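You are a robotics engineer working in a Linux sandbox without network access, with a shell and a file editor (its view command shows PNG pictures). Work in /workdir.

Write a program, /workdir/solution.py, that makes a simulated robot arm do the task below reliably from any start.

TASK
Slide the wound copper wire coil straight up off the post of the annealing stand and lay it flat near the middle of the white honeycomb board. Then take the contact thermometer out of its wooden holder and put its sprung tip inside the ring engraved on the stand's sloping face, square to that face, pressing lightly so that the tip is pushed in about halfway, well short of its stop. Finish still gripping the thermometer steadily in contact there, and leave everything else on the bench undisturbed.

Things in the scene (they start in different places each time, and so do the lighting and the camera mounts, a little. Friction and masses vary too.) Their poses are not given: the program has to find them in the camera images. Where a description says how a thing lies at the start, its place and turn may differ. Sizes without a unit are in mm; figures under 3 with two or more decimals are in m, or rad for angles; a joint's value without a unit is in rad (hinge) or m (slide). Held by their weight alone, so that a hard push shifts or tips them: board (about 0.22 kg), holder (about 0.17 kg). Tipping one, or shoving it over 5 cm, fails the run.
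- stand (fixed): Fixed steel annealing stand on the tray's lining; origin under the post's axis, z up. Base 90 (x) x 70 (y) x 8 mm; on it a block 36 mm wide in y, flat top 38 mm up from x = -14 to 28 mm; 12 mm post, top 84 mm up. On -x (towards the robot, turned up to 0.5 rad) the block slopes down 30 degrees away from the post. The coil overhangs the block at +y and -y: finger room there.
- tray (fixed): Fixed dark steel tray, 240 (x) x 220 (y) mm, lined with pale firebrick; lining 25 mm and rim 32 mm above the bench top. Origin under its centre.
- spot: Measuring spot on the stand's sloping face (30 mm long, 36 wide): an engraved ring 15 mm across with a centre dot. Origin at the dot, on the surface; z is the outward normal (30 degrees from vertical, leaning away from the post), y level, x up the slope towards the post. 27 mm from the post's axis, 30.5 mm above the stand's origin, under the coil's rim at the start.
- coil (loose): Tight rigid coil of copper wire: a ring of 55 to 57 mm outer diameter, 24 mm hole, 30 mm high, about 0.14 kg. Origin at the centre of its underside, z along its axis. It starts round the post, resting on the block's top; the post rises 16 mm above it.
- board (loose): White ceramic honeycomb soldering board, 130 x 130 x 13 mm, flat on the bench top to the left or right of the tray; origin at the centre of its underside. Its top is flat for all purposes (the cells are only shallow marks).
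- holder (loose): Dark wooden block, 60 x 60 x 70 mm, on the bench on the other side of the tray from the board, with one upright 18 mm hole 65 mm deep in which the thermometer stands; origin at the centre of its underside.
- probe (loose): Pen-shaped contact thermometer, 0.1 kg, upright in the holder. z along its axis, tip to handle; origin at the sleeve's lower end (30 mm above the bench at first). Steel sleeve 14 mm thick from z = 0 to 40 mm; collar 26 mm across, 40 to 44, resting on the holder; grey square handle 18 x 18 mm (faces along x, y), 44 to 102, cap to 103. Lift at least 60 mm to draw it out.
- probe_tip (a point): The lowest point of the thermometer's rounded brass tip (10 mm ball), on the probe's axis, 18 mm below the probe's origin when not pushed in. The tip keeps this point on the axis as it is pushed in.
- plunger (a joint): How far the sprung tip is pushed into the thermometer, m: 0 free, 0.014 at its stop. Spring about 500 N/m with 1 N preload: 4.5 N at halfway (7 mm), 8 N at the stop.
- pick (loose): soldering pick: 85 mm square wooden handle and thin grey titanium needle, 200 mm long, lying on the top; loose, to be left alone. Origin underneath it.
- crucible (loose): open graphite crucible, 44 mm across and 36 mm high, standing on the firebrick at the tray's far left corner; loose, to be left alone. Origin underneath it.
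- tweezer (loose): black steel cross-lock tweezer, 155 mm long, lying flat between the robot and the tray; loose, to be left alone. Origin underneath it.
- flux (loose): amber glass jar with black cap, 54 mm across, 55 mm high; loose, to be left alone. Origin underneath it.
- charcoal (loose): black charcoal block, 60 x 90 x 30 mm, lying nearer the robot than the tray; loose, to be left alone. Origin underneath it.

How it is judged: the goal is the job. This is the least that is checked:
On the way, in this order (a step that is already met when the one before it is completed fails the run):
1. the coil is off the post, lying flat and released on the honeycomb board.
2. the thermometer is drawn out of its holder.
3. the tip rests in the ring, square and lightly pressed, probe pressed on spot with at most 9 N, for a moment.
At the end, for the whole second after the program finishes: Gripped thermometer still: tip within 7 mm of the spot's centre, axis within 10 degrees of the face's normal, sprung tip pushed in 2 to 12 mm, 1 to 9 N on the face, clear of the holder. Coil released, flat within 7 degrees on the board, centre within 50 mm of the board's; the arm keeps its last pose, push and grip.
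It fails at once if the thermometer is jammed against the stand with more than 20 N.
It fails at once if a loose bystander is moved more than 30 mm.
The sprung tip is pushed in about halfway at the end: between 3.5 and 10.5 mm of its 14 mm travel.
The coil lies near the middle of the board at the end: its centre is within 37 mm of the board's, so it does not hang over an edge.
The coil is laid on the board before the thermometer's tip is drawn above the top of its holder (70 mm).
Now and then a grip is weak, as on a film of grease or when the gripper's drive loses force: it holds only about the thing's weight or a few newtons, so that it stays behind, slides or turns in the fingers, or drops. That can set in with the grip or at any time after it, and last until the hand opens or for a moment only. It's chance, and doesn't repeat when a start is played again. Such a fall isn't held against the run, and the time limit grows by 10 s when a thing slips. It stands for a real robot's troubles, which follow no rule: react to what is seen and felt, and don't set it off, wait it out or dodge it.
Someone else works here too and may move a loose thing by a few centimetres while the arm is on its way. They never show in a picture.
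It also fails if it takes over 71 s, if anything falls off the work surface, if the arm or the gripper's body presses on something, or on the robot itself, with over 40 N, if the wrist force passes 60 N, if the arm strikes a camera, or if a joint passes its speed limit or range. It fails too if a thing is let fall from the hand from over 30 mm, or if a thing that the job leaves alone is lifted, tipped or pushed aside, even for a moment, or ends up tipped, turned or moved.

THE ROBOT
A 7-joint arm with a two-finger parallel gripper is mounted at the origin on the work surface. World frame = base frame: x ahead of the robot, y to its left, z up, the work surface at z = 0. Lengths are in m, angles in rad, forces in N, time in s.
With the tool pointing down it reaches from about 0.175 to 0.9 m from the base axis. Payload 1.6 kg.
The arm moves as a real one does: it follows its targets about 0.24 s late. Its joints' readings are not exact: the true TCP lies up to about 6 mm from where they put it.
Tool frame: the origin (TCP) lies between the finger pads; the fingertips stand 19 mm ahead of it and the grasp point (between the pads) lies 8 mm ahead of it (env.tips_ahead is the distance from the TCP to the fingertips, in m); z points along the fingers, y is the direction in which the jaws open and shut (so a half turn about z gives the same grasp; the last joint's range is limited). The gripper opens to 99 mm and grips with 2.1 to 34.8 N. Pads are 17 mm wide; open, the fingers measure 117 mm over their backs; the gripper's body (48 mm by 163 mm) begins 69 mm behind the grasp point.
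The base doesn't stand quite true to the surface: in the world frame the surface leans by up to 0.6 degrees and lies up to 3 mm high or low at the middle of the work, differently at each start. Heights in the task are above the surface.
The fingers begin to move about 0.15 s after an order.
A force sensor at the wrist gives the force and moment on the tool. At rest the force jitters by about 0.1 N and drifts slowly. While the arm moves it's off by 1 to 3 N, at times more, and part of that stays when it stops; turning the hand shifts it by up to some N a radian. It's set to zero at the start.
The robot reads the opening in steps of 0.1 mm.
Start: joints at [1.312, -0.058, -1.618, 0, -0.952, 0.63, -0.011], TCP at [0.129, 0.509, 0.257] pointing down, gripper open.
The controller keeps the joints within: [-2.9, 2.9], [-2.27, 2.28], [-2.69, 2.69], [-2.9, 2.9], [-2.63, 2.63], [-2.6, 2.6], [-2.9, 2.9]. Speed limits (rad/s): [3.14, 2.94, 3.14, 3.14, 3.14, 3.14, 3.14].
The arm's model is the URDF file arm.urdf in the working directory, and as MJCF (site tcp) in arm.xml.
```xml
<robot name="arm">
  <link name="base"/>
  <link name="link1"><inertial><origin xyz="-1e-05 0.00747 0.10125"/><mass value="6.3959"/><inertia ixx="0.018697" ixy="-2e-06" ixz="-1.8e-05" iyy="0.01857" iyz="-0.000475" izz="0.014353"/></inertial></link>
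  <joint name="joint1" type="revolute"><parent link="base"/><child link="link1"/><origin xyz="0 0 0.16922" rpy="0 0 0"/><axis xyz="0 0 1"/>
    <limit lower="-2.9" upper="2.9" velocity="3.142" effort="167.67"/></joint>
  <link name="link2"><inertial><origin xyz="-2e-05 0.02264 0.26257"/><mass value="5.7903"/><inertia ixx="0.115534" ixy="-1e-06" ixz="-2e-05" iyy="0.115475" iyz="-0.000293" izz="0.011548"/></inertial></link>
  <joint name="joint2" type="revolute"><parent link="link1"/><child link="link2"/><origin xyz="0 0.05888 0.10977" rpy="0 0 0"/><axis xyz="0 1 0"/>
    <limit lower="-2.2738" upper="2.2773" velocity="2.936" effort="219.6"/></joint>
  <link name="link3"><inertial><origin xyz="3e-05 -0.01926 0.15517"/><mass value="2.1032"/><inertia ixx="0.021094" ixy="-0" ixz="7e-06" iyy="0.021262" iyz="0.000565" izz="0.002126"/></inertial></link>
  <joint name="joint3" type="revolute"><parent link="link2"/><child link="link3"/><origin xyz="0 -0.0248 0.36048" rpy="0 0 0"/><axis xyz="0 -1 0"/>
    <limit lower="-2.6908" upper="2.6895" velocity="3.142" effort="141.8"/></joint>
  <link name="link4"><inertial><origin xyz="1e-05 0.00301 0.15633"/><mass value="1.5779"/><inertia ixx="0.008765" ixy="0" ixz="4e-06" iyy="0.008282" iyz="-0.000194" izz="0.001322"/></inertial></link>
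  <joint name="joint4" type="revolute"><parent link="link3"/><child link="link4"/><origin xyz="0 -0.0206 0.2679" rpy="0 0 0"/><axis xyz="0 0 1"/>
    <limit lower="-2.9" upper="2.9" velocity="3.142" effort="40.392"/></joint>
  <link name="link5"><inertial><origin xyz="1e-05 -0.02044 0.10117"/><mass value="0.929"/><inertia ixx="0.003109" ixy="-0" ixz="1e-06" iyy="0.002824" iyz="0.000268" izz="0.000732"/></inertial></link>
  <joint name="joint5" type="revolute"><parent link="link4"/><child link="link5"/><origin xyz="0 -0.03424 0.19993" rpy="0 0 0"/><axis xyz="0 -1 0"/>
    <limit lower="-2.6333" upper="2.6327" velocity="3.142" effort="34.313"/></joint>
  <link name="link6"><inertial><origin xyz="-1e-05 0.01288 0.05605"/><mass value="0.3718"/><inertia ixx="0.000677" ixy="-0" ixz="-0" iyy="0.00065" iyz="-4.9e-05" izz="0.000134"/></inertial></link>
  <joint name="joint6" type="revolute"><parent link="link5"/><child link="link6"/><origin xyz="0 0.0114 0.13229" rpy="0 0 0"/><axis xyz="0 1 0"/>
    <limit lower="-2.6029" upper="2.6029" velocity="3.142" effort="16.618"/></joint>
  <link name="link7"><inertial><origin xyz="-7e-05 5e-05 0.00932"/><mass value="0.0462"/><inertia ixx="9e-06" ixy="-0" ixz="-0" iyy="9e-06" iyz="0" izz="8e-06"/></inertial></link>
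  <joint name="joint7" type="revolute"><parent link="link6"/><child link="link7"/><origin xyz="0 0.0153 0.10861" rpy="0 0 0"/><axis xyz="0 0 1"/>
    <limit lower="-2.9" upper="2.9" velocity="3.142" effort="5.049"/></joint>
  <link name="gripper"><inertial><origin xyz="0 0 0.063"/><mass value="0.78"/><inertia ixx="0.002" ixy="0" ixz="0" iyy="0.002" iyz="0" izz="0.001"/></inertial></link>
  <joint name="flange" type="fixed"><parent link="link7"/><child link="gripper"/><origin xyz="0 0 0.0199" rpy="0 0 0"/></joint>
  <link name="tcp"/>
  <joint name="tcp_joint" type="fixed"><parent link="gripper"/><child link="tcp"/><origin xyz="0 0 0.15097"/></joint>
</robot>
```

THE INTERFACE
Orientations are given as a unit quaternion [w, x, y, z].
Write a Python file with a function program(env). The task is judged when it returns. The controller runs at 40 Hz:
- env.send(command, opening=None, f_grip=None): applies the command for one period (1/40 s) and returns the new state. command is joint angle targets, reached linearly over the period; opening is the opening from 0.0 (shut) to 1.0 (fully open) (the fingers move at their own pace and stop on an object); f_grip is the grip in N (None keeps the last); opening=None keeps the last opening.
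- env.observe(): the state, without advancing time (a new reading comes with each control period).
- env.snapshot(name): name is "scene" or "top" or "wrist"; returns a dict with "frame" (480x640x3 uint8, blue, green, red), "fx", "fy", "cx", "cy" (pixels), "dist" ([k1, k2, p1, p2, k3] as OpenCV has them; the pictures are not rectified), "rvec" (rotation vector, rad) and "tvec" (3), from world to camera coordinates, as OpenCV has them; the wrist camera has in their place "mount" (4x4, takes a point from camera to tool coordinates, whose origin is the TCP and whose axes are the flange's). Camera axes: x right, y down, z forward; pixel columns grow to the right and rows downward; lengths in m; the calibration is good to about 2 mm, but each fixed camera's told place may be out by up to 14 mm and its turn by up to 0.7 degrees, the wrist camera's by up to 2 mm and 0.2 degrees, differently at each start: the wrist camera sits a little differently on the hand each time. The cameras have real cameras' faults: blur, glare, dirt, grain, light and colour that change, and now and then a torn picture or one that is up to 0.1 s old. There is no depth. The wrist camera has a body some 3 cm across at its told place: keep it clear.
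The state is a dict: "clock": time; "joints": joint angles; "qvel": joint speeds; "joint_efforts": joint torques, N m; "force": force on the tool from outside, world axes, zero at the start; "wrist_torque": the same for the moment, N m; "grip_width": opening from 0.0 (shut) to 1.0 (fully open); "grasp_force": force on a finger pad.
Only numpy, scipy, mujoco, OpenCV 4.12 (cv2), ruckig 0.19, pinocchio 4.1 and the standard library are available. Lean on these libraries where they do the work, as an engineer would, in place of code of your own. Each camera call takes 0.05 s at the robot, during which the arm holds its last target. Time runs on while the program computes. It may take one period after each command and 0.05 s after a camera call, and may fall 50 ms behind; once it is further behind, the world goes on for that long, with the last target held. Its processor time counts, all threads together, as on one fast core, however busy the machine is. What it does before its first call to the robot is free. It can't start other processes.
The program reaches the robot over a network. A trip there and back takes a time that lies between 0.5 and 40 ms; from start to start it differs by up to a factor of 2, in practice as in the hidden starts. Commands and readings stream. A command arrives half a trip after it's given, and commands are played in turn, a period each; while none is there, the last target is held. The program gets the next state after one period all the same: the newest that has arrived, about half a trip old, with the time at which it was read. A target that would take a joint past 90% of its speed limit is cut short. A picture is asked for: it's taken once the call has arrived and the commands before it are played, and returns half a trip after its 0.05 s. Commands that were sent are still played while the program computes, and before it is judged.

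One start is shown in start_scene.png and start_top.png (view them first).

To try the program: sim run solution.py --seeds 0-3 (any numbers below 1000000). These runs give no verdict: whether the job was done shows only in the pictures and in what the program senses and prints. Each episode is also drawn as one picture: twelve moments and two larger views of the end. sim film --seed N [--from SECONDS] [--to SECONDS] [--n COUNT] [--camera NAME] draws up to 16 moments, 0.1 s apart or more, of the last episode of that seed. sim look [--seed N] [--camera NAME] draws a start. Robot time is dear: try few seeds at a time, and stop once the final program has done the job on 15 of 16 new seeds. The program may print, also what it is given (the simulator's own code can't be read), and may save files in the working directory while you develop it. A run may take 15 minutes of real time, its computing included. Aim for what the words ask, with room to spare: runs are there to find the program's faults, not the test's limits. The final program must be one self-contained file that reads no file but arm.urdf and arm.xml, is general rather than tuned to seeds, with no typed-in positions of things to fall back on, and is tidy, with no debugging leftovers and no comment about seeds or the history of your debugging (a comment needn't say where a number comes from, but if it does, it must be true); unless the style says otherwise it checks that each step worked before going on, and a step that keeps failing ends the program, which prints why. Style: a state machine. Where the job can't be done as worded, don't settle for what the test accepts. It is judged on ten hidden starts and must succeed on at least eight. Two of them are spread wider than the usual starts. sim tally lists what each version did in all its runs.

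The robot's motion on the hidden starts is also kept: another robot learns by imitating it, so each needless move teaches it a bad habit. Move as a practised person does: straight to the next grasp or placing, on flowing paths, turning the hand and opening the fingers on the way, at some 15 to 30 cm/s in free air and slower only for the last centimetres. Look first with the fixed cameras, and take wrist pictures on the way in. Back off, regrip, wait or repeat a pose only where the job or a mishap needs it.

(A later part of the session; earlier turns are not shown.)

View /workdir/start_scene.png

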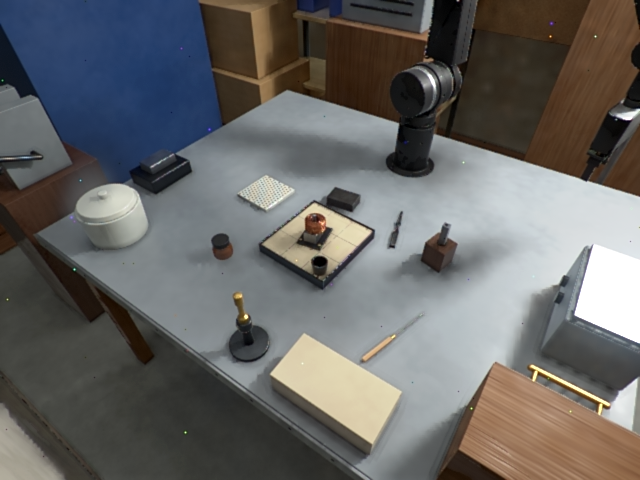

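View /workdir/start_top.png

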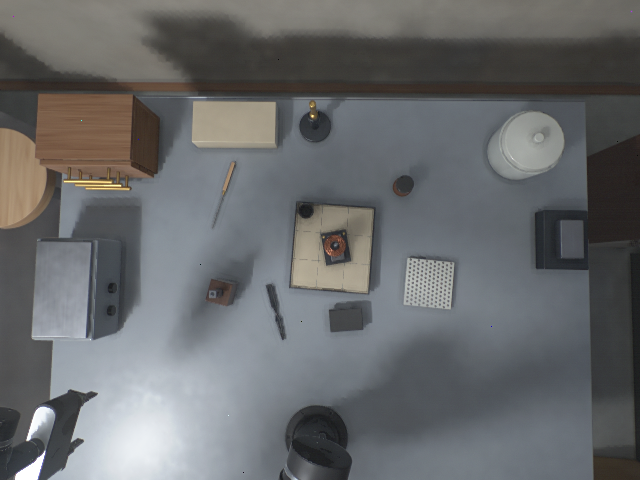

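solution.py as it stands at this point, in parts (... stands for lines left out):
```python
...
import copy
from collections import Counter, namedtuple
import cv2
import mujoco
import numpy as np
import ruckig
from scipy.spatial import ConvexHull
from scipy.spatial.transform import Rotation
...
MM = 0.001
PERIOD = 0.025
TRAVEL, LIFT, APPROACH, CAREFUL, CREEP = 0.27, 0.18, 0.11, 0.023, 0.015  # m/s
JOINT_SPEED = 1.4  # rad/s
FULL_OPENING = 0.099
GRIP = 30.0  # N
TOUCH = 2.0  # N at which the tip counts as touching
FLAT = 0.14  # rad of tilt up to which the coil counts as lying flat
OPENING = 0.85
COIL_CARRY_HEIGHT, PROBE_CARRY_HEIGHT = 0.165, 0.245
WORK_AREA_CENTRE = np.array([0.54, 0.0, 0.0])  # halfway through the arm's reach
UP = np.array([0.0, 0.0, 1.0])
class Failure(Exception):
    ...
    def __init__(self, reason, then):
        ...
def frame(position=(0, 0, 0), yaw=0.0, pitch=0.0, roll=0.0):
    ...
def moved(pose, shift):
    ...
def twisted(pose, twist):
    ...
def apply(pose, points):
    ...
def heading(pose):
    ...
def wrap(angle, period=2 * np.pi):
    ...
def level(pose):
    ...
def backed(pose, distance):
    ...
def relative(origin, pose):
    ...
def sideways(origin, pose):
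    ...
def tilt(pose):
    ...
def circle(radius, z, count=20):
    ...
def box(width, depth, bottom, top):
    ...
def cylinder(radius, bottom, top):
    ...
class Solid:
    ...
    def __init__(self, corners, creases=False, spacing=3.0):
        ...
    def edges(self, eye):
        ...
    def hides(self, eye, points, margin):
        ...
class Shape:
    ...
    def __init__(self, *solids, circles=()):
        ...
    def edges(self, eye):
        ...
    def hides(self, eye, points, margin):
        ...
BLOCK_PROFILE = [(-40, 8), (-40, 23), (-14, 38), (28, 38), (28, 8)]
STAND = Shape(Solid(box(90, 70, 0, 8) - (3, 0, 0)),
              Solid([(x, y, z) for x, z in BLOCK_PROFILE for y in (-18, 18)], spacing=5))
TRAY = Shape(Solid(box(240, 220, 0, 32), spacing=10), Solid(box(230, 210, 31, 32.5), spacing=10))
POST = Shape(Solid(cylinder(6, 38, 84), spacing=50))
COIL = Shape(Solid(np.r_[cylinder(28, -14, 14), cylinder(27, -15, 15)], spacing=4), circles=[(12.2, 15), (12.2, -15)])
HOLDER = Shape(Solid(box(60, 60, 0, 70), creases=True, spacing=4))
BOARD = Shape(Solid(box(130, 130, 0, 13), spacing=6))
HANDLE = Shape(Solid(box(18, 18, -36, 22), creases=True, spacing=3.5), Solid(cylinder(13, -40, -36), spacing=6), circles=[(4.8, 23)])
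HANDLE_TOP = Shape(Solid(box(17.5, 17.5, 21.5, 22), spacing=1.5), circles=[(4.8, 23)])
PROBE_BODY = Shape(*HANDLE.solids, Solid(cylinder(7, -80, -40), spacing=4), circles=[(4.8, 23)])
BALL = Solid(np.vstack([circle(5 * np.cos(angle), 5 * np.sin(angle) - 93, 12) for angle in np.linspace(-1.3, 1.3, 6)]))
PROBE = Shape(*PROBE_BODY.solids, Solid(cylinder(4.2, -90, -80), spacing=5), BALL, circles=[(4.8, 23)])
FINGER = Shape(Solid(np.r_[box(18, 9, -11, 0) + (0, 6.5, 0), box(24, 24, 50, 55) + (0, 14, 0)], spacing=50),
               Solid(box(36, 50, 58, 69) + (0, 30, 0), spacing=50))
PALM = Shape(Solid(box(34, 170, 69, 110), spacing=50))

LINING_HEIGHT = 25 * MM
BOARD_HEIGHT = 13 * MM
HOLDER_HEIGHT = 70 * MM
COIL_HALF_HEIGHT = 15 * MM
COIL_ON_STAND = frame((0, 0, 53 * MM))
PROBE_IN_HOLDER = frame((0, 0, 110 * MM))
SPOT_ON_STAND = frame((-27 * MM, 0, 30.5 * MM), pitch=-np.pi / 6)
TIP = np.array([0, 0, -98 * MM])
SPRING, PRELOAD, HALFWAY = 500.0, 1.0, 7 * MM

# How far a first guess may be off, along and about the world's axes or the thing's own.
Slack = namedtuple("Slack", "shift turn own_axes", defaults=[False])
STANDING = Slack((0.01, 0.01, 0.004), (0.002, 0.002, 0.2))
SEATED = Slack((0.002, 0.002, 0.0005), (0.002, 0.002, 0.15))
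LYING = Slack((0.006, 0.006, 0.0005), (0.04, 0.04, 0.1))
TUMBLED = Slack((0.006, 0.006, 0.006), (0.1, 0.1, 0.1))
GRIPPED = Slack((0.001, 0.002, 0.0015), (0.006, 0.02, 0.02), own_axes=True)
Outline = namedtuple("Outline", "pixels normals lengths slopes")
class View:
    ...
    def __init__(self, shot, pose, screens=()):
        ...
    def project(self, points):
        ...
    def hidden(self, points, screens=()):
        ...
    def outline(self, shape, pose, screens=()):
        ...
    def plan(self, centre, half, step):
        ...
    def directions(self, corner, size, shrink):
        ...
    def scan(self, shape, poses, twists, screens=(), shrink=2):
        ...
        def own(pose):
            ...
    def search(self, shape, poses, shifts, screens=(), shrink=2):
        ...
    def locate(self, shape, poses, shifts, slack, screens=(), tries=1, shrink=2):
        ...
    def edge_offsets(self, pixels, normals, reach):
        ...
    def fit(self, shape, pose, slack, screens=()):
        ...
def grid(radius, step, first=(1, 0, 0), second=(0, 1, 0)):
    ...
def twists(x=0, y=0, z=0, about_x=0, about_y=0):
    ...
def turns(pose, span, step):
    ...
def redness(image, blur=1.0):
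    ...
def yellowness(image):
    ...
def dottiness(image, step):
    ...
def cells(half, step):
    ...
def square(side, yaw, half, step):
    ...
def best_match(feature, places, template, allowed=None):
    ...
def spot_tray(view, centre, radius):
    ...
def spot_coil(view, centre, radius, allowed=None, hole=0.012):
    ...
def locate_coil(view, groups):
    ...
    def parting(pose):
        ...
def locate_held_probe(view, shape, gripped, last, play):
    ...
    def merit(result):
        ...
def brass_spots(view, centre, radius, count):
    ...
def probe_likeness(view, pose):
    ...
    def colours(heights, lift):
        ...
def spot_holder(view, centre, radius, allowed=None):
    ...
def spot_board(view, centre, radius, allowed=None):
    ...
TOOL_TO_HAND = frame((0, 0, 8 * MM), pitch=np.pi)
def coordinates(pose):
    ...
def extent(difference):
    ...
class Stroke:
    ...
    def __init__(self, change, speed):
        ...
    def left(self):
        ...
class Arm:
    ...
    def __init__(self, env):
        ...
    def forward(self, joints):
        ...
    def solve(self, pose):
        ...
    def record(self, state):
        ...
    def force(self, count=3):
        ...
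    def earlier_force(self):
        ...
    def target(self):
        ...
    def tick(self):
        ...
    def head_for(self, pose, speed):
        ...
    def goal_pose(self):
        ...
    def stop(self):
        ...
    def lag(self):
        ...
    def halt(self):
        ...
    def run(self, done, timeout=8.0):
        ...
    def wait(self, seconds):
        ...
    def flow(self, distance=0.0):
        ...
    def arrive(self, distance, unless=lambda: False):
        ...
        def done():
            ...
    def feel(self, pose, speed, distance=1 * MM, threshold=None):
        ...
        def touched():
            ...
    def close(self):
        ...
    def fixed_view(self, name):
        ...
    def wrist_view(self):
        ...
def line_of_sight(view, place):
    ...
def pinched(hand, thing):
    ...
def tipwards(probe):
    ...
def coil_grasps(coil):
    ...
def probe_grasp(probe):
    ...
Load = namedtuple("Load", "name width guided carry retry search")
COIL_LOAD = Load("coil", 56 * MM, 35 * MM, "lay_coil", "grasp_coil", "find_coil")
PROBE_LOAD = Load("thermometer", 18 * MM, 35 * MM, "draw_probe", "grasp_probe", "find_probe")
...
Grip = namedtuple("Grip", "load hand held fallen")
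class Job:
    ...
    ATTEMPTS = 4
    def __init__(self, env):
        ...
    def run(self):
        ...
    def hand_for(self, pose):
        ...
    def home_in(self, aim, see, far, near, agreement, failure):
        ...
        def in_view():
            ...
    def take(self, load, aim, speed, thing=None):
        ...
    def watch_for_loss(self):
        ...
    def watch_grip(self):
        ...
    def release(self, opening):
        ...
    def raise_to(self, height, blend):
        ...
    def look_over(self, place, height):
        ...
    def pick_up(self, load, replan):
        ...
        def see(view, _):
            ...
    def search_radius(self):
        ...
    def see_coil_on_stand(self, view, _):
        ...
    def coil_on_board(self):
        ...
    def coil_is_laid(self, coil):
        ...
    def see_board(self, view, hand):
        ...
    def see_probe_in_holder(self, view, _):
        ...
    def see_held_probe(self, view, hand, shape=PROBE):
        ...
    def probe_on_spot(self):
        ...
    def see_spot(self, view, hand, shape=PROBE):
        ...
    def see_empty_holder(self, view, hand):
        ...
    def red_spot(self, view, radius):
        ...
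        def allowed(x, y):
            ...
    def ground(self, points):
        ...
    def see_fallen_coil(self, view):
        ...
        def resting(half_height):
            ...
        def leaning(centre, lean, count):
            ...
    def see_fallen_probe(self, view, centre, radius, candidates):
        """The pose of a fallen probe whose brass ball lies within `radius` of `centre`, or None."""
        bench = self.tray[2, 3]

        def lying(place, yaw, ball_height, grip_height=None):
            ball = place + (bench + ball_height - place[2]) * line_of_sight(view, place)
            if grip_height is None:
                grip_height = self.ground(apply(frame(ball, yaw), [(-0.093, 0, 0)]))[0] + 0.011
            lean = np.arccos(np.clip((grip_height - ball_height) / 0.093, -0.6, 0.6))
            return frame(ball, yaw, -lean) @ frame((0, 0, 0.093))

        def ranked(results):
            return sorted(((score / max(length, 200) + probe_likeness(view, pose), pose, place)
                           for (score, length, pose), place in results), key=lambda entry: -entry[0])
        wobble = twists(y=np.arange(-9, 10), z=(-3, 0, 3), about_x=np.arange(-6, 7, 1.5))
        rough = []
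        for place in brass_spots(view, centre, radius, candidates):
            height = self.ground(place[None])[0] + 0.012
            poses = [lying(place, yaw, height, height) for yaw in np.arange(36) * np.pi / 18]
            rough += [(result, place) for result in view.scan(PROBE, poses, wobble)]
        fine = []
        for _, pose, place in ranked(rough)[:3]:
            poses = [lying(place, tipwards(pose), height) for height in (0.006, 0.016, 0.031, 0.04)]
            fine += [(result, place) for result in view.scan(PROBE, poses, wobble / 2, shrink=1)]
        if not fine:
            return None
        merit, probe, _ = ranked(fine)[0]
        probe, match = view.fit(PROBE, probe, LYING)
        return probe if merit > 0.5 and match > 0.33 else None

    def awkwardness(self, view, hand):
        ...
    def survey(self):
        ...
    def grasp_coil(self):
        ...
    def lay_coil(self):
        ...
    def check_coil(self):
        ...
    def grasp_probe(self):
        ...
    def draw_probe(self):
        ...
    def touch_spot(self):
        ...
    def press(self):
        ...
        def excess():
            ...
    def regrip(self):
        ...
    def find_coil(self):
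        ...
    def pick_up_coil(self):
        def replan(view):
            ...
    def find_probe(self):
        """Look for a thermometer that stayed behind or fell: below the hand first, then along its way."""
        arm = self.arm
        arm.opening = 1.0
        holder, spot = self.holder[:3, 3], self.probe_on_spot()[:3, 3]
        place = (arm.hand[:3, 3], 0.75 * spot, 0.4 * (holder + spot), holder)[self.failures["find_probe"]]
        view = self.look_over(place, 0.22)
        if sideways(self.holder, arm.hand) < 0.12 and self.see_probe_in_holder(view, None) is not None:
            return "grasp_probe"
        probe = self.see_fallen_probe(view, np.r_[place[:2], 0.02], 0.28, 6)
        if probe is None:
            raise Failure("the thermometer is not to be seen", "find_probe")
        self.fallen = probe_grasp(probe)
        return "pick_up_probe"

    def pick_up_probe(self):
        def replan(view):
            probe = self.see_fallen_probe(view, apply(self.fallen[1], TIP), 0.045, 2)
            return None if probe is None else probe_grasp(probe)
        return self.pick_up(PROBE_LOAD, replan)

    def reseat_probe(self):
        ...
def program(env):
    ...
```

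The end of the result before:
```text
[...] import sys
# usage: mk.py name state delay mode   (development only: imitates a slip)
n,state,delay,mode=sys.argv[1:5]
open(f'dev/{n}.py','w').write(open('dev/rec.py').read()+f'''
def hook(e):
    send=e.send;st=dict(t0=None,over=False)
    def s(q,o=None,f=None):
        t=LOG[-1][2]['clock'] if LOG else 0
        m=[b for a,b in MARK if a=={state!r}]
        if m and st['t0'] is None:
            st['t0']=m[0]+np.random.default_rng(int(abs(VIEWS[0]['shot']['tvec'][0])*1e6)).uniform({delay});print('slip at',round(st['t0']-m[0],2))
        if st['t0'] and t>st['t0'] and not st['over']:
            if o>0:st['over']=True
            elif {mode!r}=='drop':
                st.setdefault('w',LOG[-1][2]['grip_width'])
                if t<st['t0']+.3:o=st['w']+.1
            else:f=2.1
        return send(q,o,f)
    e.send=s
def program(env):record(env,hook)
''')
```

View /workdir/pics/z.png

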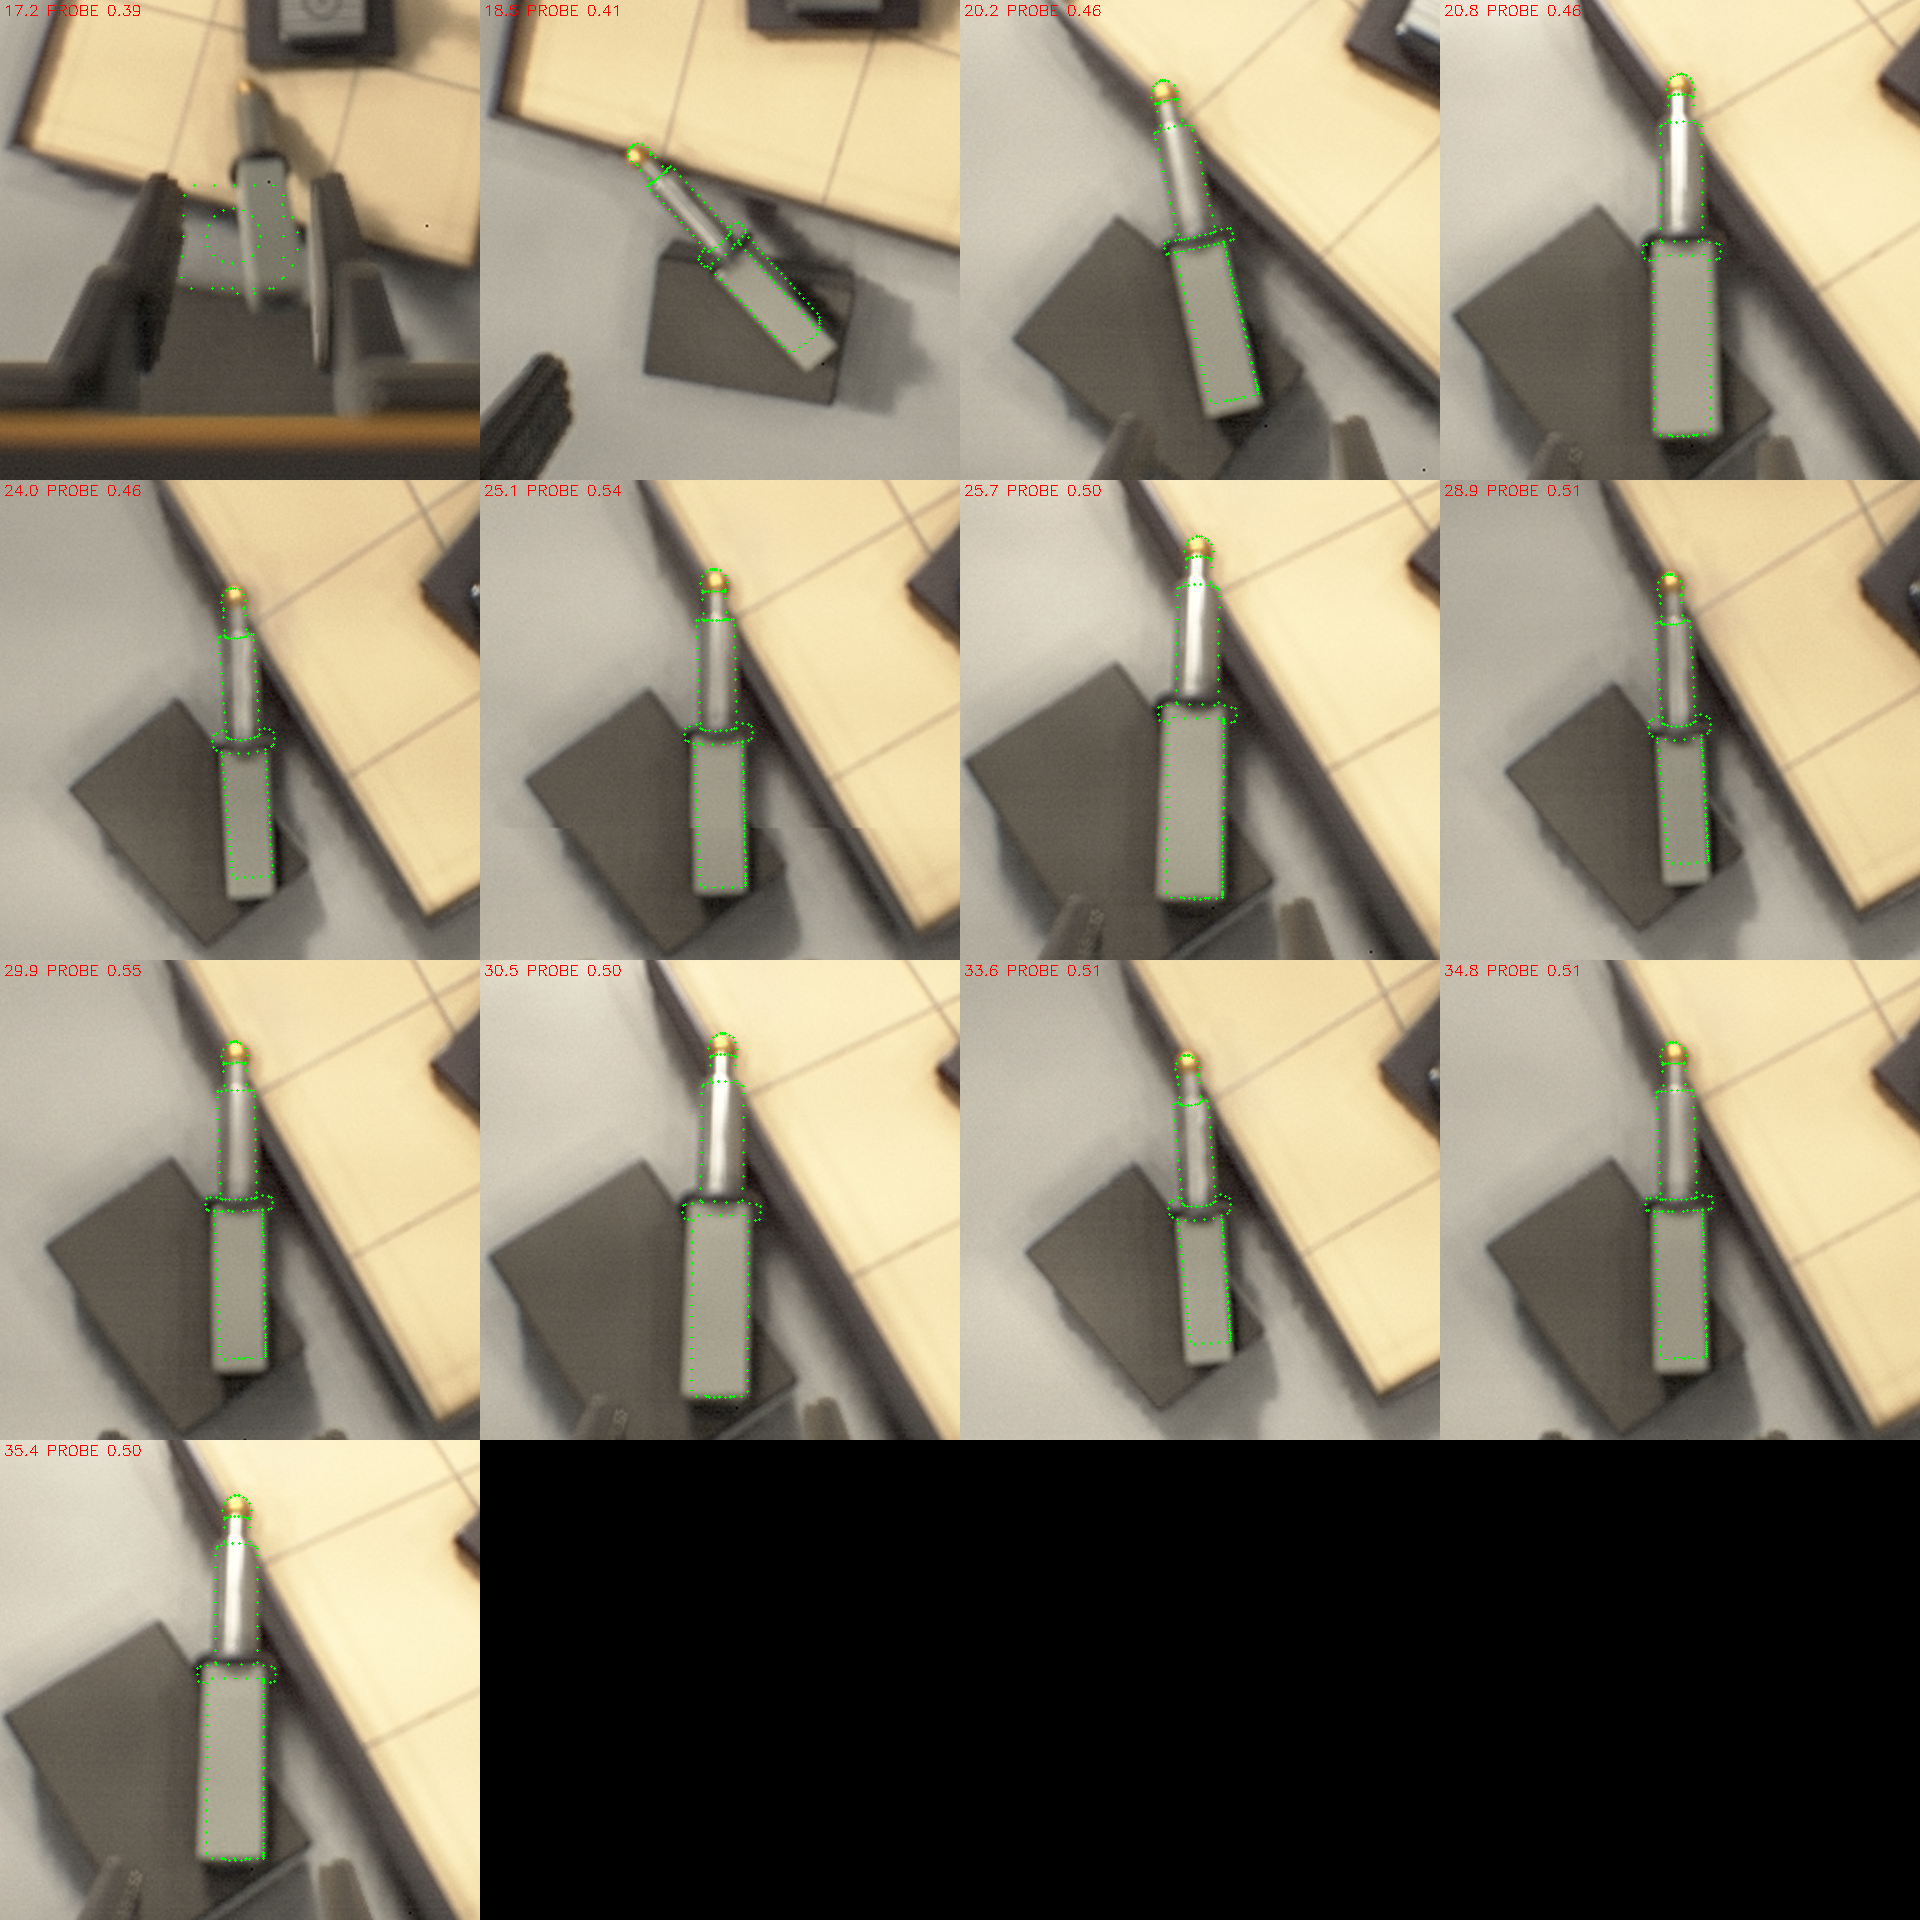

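```bash
cd /workdir && cat dev/t10.py; ls -t data/r_*.pkl | head -14
```

```text
import sys,pickle,time;sys.path.insert(0,'.');sys.path.insert(0,'dev')
import numpy as np,cv2,solution as S
from show import sheet
np.set_printoptions(precision=1,suppress=True)
ims=[];S.print=print
for t in sys.argv[1:]:
    L,V,M=pickle.load(open(f'data/r_{t}.pkl','rb'))
    class E:
        observe=lambda s:L[0][2]
        snapshot=lambda s,n:V[0]['shot']
    j=S.Job(E());j.survey()
    st=[f[2] for r in V for f in r['fits'] if f[0]=='STAND'][1];sh=(st-j.stand)[:3,3];j.stand=st;j.tray,j.board,j.holder=(S.moved(p,sh) for p in(j.tray,j.board,j.holder))
    for r in [r for r in V if r['state']=='find_probe'][:4]:
        v=S.View(r['shot'],r['pose'],[(getattr(S,a),b) for a,b in r['screens']]);im=v.image.copy();j.arm.hand=r['screens'][0][1]
        t0=time.process_time();p=j.see_fallen_probe(v,np.r_[j.arm.hand[:2,3],.02],.28,6);t0=time.process_time()-t0
        for u in v.project(np.r_[S.brass_spots(v,np.r_[j.arm.hand[:2,3],.02],.28,6),[[0,0,0]]])[0][:-1]:cv2.circle(im,tuple(u.astype(int)),9,(255,0,255))
        if p is not None:
            print(t,r['t'],p[:3,3]*1e3,np.degrees(S.tilt(p)).round(),round(S.probe_likeness(v,p),2),[round(a/b,2) for a,b,_ in v.scan(S.PROBE,[p],S.twists(),shrink=1)],round(v.fit(S.PROBE,p,S.LYING)[1],2),round(t0,2))
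            for u in v.outline(S.PROBE,p)[0]:cv2.circle(im,tuple(u.round().astype(int)),0,(0,255,0))
        else:print(t,r['t'],None)
        ims.append(im[:430])
sheet(ims,3)
data/r_dd56.pkl
data/r_cc93.pkl
data/r_7c04.pkl
data/r_2e74.pkl
data/r_dacf.pkl
data/r_0e99.pkl
data/r_dd45.pkl
data/r_f26f.pkl
data/r_937e.pkl
data/r_14ec.pkl
data/r_feaa.pkl
data/r_faa5.pkl
data/r_cb88.pkl
data/r_1108.pkl
```

```bash
cd /workdir && cat > dev/t12.py <<'E'
import sys,pickle,time,glob;sys.path.insert(0,'.');sys.path.insert(0,'dev')
import numpy as np,cv2,solution as S
np.set_printoptions(precision=0,suppress=True)
for t in sys.argv[1:]:
    L,V,M=pickle.load(open(f'data/r_{t}.pkl','rb'))
    if not any(r['state']=='pick_up_probe' for r in V):continue
    class E:
        observe=lambda s:L[0][2]
        snapshot=lambda s,n:V[0]['shot']
    j=S.Job(E());j.survey()
    st=[f[2] for r in V for f in r['fits'] if f[0]=='STAND'][1];sh=(st-j.stand)[:3,3];j.stand=st;j.tray,j.board,j.holder=(S.moved(p,sh) for p in(j.tray,j.board,j.holder))
    for r in [r for r in V if r['state'] in('find_probe','pick_up_probe')][:7]:
        v=S.View(r['shot'],r['pose'],[(getattr(S,a),b) for a,b in r['screens']]);j.arm.hand=r['screens'][0][1]
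        old=[f[2] for f in r['fits'] if f[0]=='PROBE']
        if not old:continue
        t0=time.process_time();p=j.see_fallen_probe(v,S.apply(old[-1],S.TIP),.045,2);t0=time.process_time()-t0
        print(t,r['state'][:4],round(r['t'],1),old[-1][:3,3]*1e3,'->',None if p is None else (p[:3,3]*1e3,round(np.degrees(S.tilt(p))),round(v.fit(S.PROBE,p,S.LYING)[1],2)),round(t0,2))
E
python - <<'E'
s=open('solution.py').read()
a='''            poses = [lying(place, tipwards(pose), height) for height in (0.006, 0.016, 0.031, 0.04)]
'''
b='''            poses = [lying(place, tipwards(pose), height, grip_height)
                     for height in (0.006, 0.016, 0.031, 0.04) for grip_height in (None, CHARCOAL_HEIGHT + 0.011)]
'''
assert a in s
s=s.replace(a,b).replace("HOLDER_HEIGHT = 70 * MM\n","HOLDER_HEIGHT = 70 * MM\nCHARCOAL_HEIGHT = 30 * MM\n")
open('solution.py','w').write(s)
E
python dev/t12.py $(ls -t data/r_*.pkl | head -14 | sed 's/.*r_//;s/.pkl//')
```

```text
dacf find 18.5 [ 347. -146.   11.] -> (array([ 355., -154.,   41.]), 84, np.float64(0.61)) 0.16
dacf pick 20.2 [ 354. -146.   11.] -> (array([ 351., -152.,   41.]), 90, np.float64(0.59)) 0.19
dacf pick 20.8 [ 354. -145.   11.] -> (array([ 353., -150.,   41.]), 88, np.float64(0.66)) 0.3
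dacf find 24.0 [ 357. -150.   11.] -> (array([ 356., -151.,   41.]), 90, np.float64(0.63)) 0.19
dacf pick 25.1 [ 358. -145.   11.] -> (array([ 357., -147.,   11.]), 102, np.float64(0.56)) 0.22
dacf pick 25.7 [ 357. -144.   11.] -> (array([ 355., -149.,   41.]), 88, np.float64(0.61)) 0.31
dacf find 28.9 [ 359. -149.   11.] -> (array([ 358., -150.,   41.]), 90, np.float64(0.63)) 0.19
0e99 find 18.9 [ 344. -232.    8.] -> (array([ 344., -232.,    8.]), 93, np.float64(0.53)) 0.26
0e99 pick 20.5 [ 342. -227.    8.] -> (array([ 340., -227.,    8.]), 93, np.float64(0.58)) 0.14
0e99 pick 21.0 [ 342. -225.    8.] -> (array([ 342., -225.,    8.]), 93, np.float64(0.53)) 0.1
dd45 find 19.3 [378.   4.  11.] -> (array([378.,   4.,  11.]), 93, np.float64(0.48)) 0.27
dd45 pick 21.0 [377.   5.  11.] -> (array([376.,   6.,  11.]), 93, np.float64(0.5)) 0.14
dd45 pick 21.5 [377.   6.  11.] -> (array([375.,   6.,  11.]), 93, np.float64(0.58)) 0.17
f26f find 18.9 [392. -77.  11.] -> (array([392., -77.,  11.]), 93, np.float64(0.54)) 0.19
f26f pick 20.5 [388. -76.  11.] -> (array([388., -76.,  11.]), 93, np.float64(0.54)) 0.14
f26f pick 21.1 [388. -75.  11.] -> (array([388., -75.,  11.]), 93, np.float64(0.54)) 0.16
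f26f find 24.3 [392. -76.  11.] -> (array([392., -77.,  11.]), 102, np.float64(0.36)) 0.19
f26f pick 25.2 [389. -76.  11.] -> (array([389., -76.,  11.]), 93, np.float64(0.48)) 0.19
f26f pick 25.8 [388. -75.  11.] -> (array([388., -74.,  11.]), 93, np.float64(0.45)) 0.19
f26f find 29.0 [392. -76.  11.] -> (array([392., -76.,  11.]), 102, np.float64(0.37)) 0.19
937e find 20.0 [ 403. -219.   10.] -> (array([ 403., -219.,   10.]), 93, np.float64(0.44)) 0.26
937e pick 21.8 [ 399. -216.   10.] -> (array([ 396., -219.,   10.]), 93, np.float64(0.46)) 0.2
937e pick 22.3 [ 399. -215.   10.] -> (array([ 399., -215.,   10.]), 93, np.float64(0.47)) 0.2
14ec find 17.2 [286. 139.  13.] -> (array([286., 140.,  13.]), 87, np.float64(0.35)) 0.25
14ec pick 19.6 [272. 145.  13.] -> (array([272., 145.,  13.]), 102, np.float64(0.47)) 0.17
14ec pick 20.2 [274. 145.  13.] -> (array([274., 145.,  13.]), 93, np.float64(0.43)) 0.16
```

```bash
cd /workdir && grep -o "uniform([^)]*)" dev/dc.py dev/dp.py; sim run dev/dc.py --seeds 37 | grep -v drawn; sim run dev/dp.py --seeds 36 | grep -v drawn
```

```bash
cd /workdir && python - <<'E'
import ast,re
s=open('solution.py').read();t=ast.parse(s)
names=set()
for n in ast.walk(t):
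    if isinstance(n,(ast.FunctionDef,ast.ClassDef)):names.add(n.name)
    if isinstance(n,ast.Name) and isinstance(n.ctx,ast.Store):names.add(n.id)
    if isinstance(n,ast.Attribute) and isinstance(n.ctx,ast.Store):names.add(n.attr)
    if isinstance(n,ast.arg):names.add(n.arg)
print([n for n in names if len(re.findall(r'\b'+n+r'\b',s))<2])
for i,l in enumerate(s.split('\n'),1):
    if len(l)>120:print(i,len(l),l.strip()[:70])
E
grep -n "#" solution.py
```

```text
dev/dc.py:uniform(0.7,1.9)
dev/dp.py:uniform(0.5,2.5)
seed 37: ran (29.42 s, 0.15 s of it while the program computed)
  peaks (forces smoothed over 0.04 s; joint_speed as a share of its limit): {'wrist_N': 18.35, 'joint_speed': 0.23}
  printed:
    slip at 0.75
    6.9 s, lay_coil: the coil slipped out of the fingers
    28.1 s: done.
    tag dd56 survey@0.0 grasp_coil@0.1 lay_coil@5.6 find_coil@6.9 pick_up_coil@8.0 lay_coil@12.2 check_coil@17.3 grasp_probe@17.4 draw_probe@22.7 touch_spot@23.4 press@26.6
1 run
seed 36: ran (40.09 s, 2.33 s of it while the program computed)
  peaks (forces smoothed over 0.04 s; joint_speed as a share of its limit): {'wrist_N': 13.68, 'joint_speed': 0.45}
  printed:
    slip at 1.4
    17.4 s, touch_spot: the thermometer slipped out of the fingers
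    22.5 s, pick_up_probe: the fingers met something on the way to the thermometer
    27.8 s, pick_up_probe: the fingers met something on the way to the thermometer
    33.2 s, pick_up_probe: the fingers met something on the way to the thermometer
    38.8 s, pick_up_probe: the fingers met something on the way to the thermometer
    Giving up: pick_up_probe keeps failing.
    tag dacf survey@0.0 grasp_coil@0.1 lay_coil@5.4 check_coil@9.5 grasp_probe@9.6 draw_probe@14.7 touch_spot@15.4 find_probe@17.4 pick_up_probe@18.6 find_probe@22.5 pick_up_probe@23.8 find_probe@27.8 pick_up_probe@29.2 find_probe@33.2 pick_up_probe@34.6
1 run
```

```text
['max_velocity', 'target_position', 'program', 'max_jerk', 'max_acceleration']
153 121 self.marks = np.r_[self.marks, np.c_[points, (np.roll(points, 1, axis=
172 133 HANDLE = Shape(Solid(box(18, 18, -36, 22), creases=True, spacing=3.5),
221 127 pixels, slopes = cv2.projectPoints(apply(self.inverse, points), np.zer
287 121 wanted = np.c_[normals[:, 0] ** 2 - normals[:, 1] ** 2, 2 * normals[:,
288 127 scores = cv2.remap(directions, where, None, cv2.INTER_LINEAR).reshape(
432 125 for poses, shifts, slack, tries, bonus in groups if poses for pose in 
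446 127 rough = view.scan(shape, poses, twists(x=np.arange(-play, play + 1, 2)
448 124 fine = view.scan(shape, starts, twists(x=(-0.6, 0, 0.6), z=np.arange(-
484 122 place, likeness = best_match(redness(image), places, (distance < 0.034
553 122 """Joints for a hand pose near the last ones, drifting away from their
561 122 mujoco.mj_jac(self.model, self.data, jacobian[:3], jacobian[3:], now[:
563 126 joints += drift + jacobian.T @ np.linalg.solve(jacobian @ jacobian.T +
810 136 raise Failure(f"the fingers closed to {width / MM:.0f} mm on the {load
947 123 stand, match = view.locate(STAND, [self.stand], grid(0.02, 0.0015), ST
997 136 propped = [pose for lean, count in ((0, 1), (0.3, 8), (0.6, 12), (0.95
1044 121 return 10 * blocked + 3 * clutter + 5 * crowded + 2 * tried + 0.2 * ab
1137 121 raise Failure("the force does not follow the hand, so the thermometer 
1143 141 raise Failure(f"the tip is {miss / MM:.0f} mm off the spot, {np.degree
20:TRAVEL, LIFT, APPROACH, CAREFUL, CREEP = 0.27, 0.18, 0.11, 0.023, 0.015  # m/s
21:JOINT_SPEED = 1.4  # rad/s
23:GRIP = 30.0  # N
24:TOUCH = 2.0  # N at which the tip counts as touching
25:FLAT = 0.14  # rad of tilt up to which the coil counts as lying flat
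28:WORK_AREA_CENTRE = np.array([0.54, 0.0, 0.0])  # halfway through the arm's reach
40:# ---------------------------------------------------------------- geometry
163:# The coil's frame is at its centre, the probe's at the place on the handle where it is gripped.
192:# How far a first guess may be off, along and about the world's axes or the thing's own.
201:# ---------------------------------------------------------------- vision
203:# Pieces of a shape's edges as a camera sees them: the pixels, their normals and lengths in the picture, and the
204:# pixels' derivatives by a twist (shift and turn) of the shape in its own frame.
315:        # A lens blurs light, not pixel values, so the edge's middle is taken in linear light.
500:# ---------------------------------------------------------------- motion
538:        self.pace = 1.0  # below one while a joint would otherwise turn too fast
539:        self.watch = None  # called every period; may raise Failure
678:# ---------------------------------------------------------------- the job
718:# What is gripped: how far it can be lifted and still be put straight back, and the states that follow a good
719:# grip, a poor one and its loss.
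724:# A grip as it was taken: the hand's pose, the load's pose in the hand, and the load's own pose if it had fallen.
737:        self.held = np.eye(4)  # pose of the gripped thing in the hand's frame
739:        self.fallen = None  # hand pose and thing's pose for picking up what was dropped
741:        self.sight = None  # direction from the probe's tip to the wrist camera, in the probe's frame
759:    # -------- moves shared by the states
867:    # -------- what the wrist camera finds
881:        # The fixed camera's error is much the same all over the bench.
1046:    # -------- states of the plain job
1110:        # The last stretch follows the camera's line of sight, along which an error of depth does no harm.
1149:    # -------- states after a mishap
1216:        # The camera judges the tip's place least well along x, so that is where the hand feels for the hole.
```

```bash
cd /workdir && python dev/show.py dacf:17.3:30; python - <<'E'
import pickle,numpy as np,sys
sys.path.insert(0,'.')
import solution as S
L,V,M=pickle.load(open('data/r_dacf.pkl','rb'))
class E:
    def observe(s):return L[0][2]
a=S.Arm(E())
np.set_printoptions(precision=1,suppress=True,linewidth=200)
for q,o,st in L[::4]:
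  if 21<st['clock']<23:
    c=S.coordinates(a.forward(st['joints']))
    print(round(st['clock'],2),c[:3]*1000,np.degrees(c[3:]),round(st['grip_width']*99,1),round(st['grasp_force'],1),st['force'])
E
```

View /workdir/pics/z.png

```text
dacf 18.52 PROBE [ 367.2 -155.4   41.3] [ 76.9 -89.5 -47.8] 0.52 |
dacf 19.85 PROBE [ 371.7 -147.4   10.9] [-152.5  -77.6  179.5] 0.43 |
dacf 20.48 PROBE [ 373.6 -146.7   10.8] [-154.6  -71.8 -177.8] 0.49 |
dacf 23.74 PROBE [ 368.1 -155.2   41.3] [ 22.1 -89.3   6.6] 0.63 |
dacf 24.64 PROBE [ 366.9 -153.8   41.3] [ 49.7 -89.7 -20.8] 0.63 |
dacf 25.32 PROBE [ 373.4 -146.9   10.8] [-154.4  -71.8 -178.1] 0.42 |
dacf 25.77 PROBE [ 373.7 -146.1   11.3] [-154.6  -71.6 -178.2] 0.44 |
dacf 29.09 PROBE [ 368.1 -155.3   41.3] [ 29.6 -89.6  -0.9] 0.62 |
dacf 29.98 PROBE [ 366.8 -153.9   41.2] [ 53.6 -89.7 -24.8] 0.63 |
21.07 [ 355.9 -156.5   69.4] [ 27.3 -31.5  -0.1] 38.0 0.0 [-1.   1.2 -0.9]
21.17 [ 360.3 -153.4   60.7] [ 27.4 -31.5   0.1] 38.0 0.0 [-0.6  1.3 -0.8]
21.27 [ 363.5 -150.8   54.1] [ 27.5 -31.5   0.2] 38.0 0.0 [-0.7  1.1 -1.4]
21.37 [ 366.  -150.1   50.3] [ 27.6 -31.5   0.1] 38.0 0.0 [-0.5  0.5 -0.9]
21.47 [ 368.  -149.7   48.1] [ 27.6 -31.5  -0. ] 38.0 0.0 [-0.5  0.5 -0.6]
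21.57 [ 369.5 -149.3   46.1] [ 27.7 -31.5  -0.1] 38.0 0.0 [-0.7  1.1 -0.6]
21.67 [ 370.7 -148.7   44. ] [ 27.7 -31.5  -0.1] 38.0 0.2 [-0.8  0.9 -0.7]
21.77 [ 372.5 -148.    42.9] [ 27.7 -31.6  -0. ] 38.0 6.1 [-3.5 -0.4 11.6]
21.87 [ 374.2 -147.9   42.9] [ 27.7 -31.7  -0.1] 38.0 6.1 [-2.5 -0.3 11.7]
21.97 [ 373.3 -147.8   43.3] [ 27.7 -31.7  -0.1] 38.0 1.5 [-1.3  0.4  2.4]
22.07 [ 370.6 -147.8   44.7] [ 27.7 -31.6   0.1] 38.0 0.0 [-0.8  1.2 -0.9]
22.17 [ 367.3 -149.3   49.7] [ 27.7 -31.6   0.1] 38.0 0.0 [-1.   1.2 -1.6]
22.27 [ 363.6 -152.4   57.9] [ 27.7 -31.6  -0. ] 38.0 0.0 [-0.6  1.4 -1.1]
22.37 [ 359.2 -155.4   67. ] [ 27.7 -31.6  -0.1] 38.0 0.0 [-0.7  0.8 -1.1]
22.47 [ 355.  -158.2   75.4] [ 27.8 -31.6  -0.2] 38.0 0.0 [-0.7  0.6 -0.5]
22.57 [ 351.9 -160.    81.2] [ 27.8 -31.6  -0.3] 38.0 0.0 [-0.4  0.4 -0.5]
22.67 [ 350.  -160.5   83.8] [ 27.7 -31.6  -0.2] 38.0 0.0 [-0.3  0.8 -0.6]
22.77 [ 348.6 -160.2   85. ] [ 27.5 -31.3   0.1] 54.6 0.0 [-0.9  0.8 -1. ]
22.87 [ 347.4 -159.8   88. ] [ 27.3 -30.4   0.4] 80.3 0.0 [-1.2  0.5 -1.7]
22.97 [ 346.8 -159.3   96.1] [ 27.2 -28.2   0.6] 96.5 0.0 [-1.1  0.8 -1.5]
```

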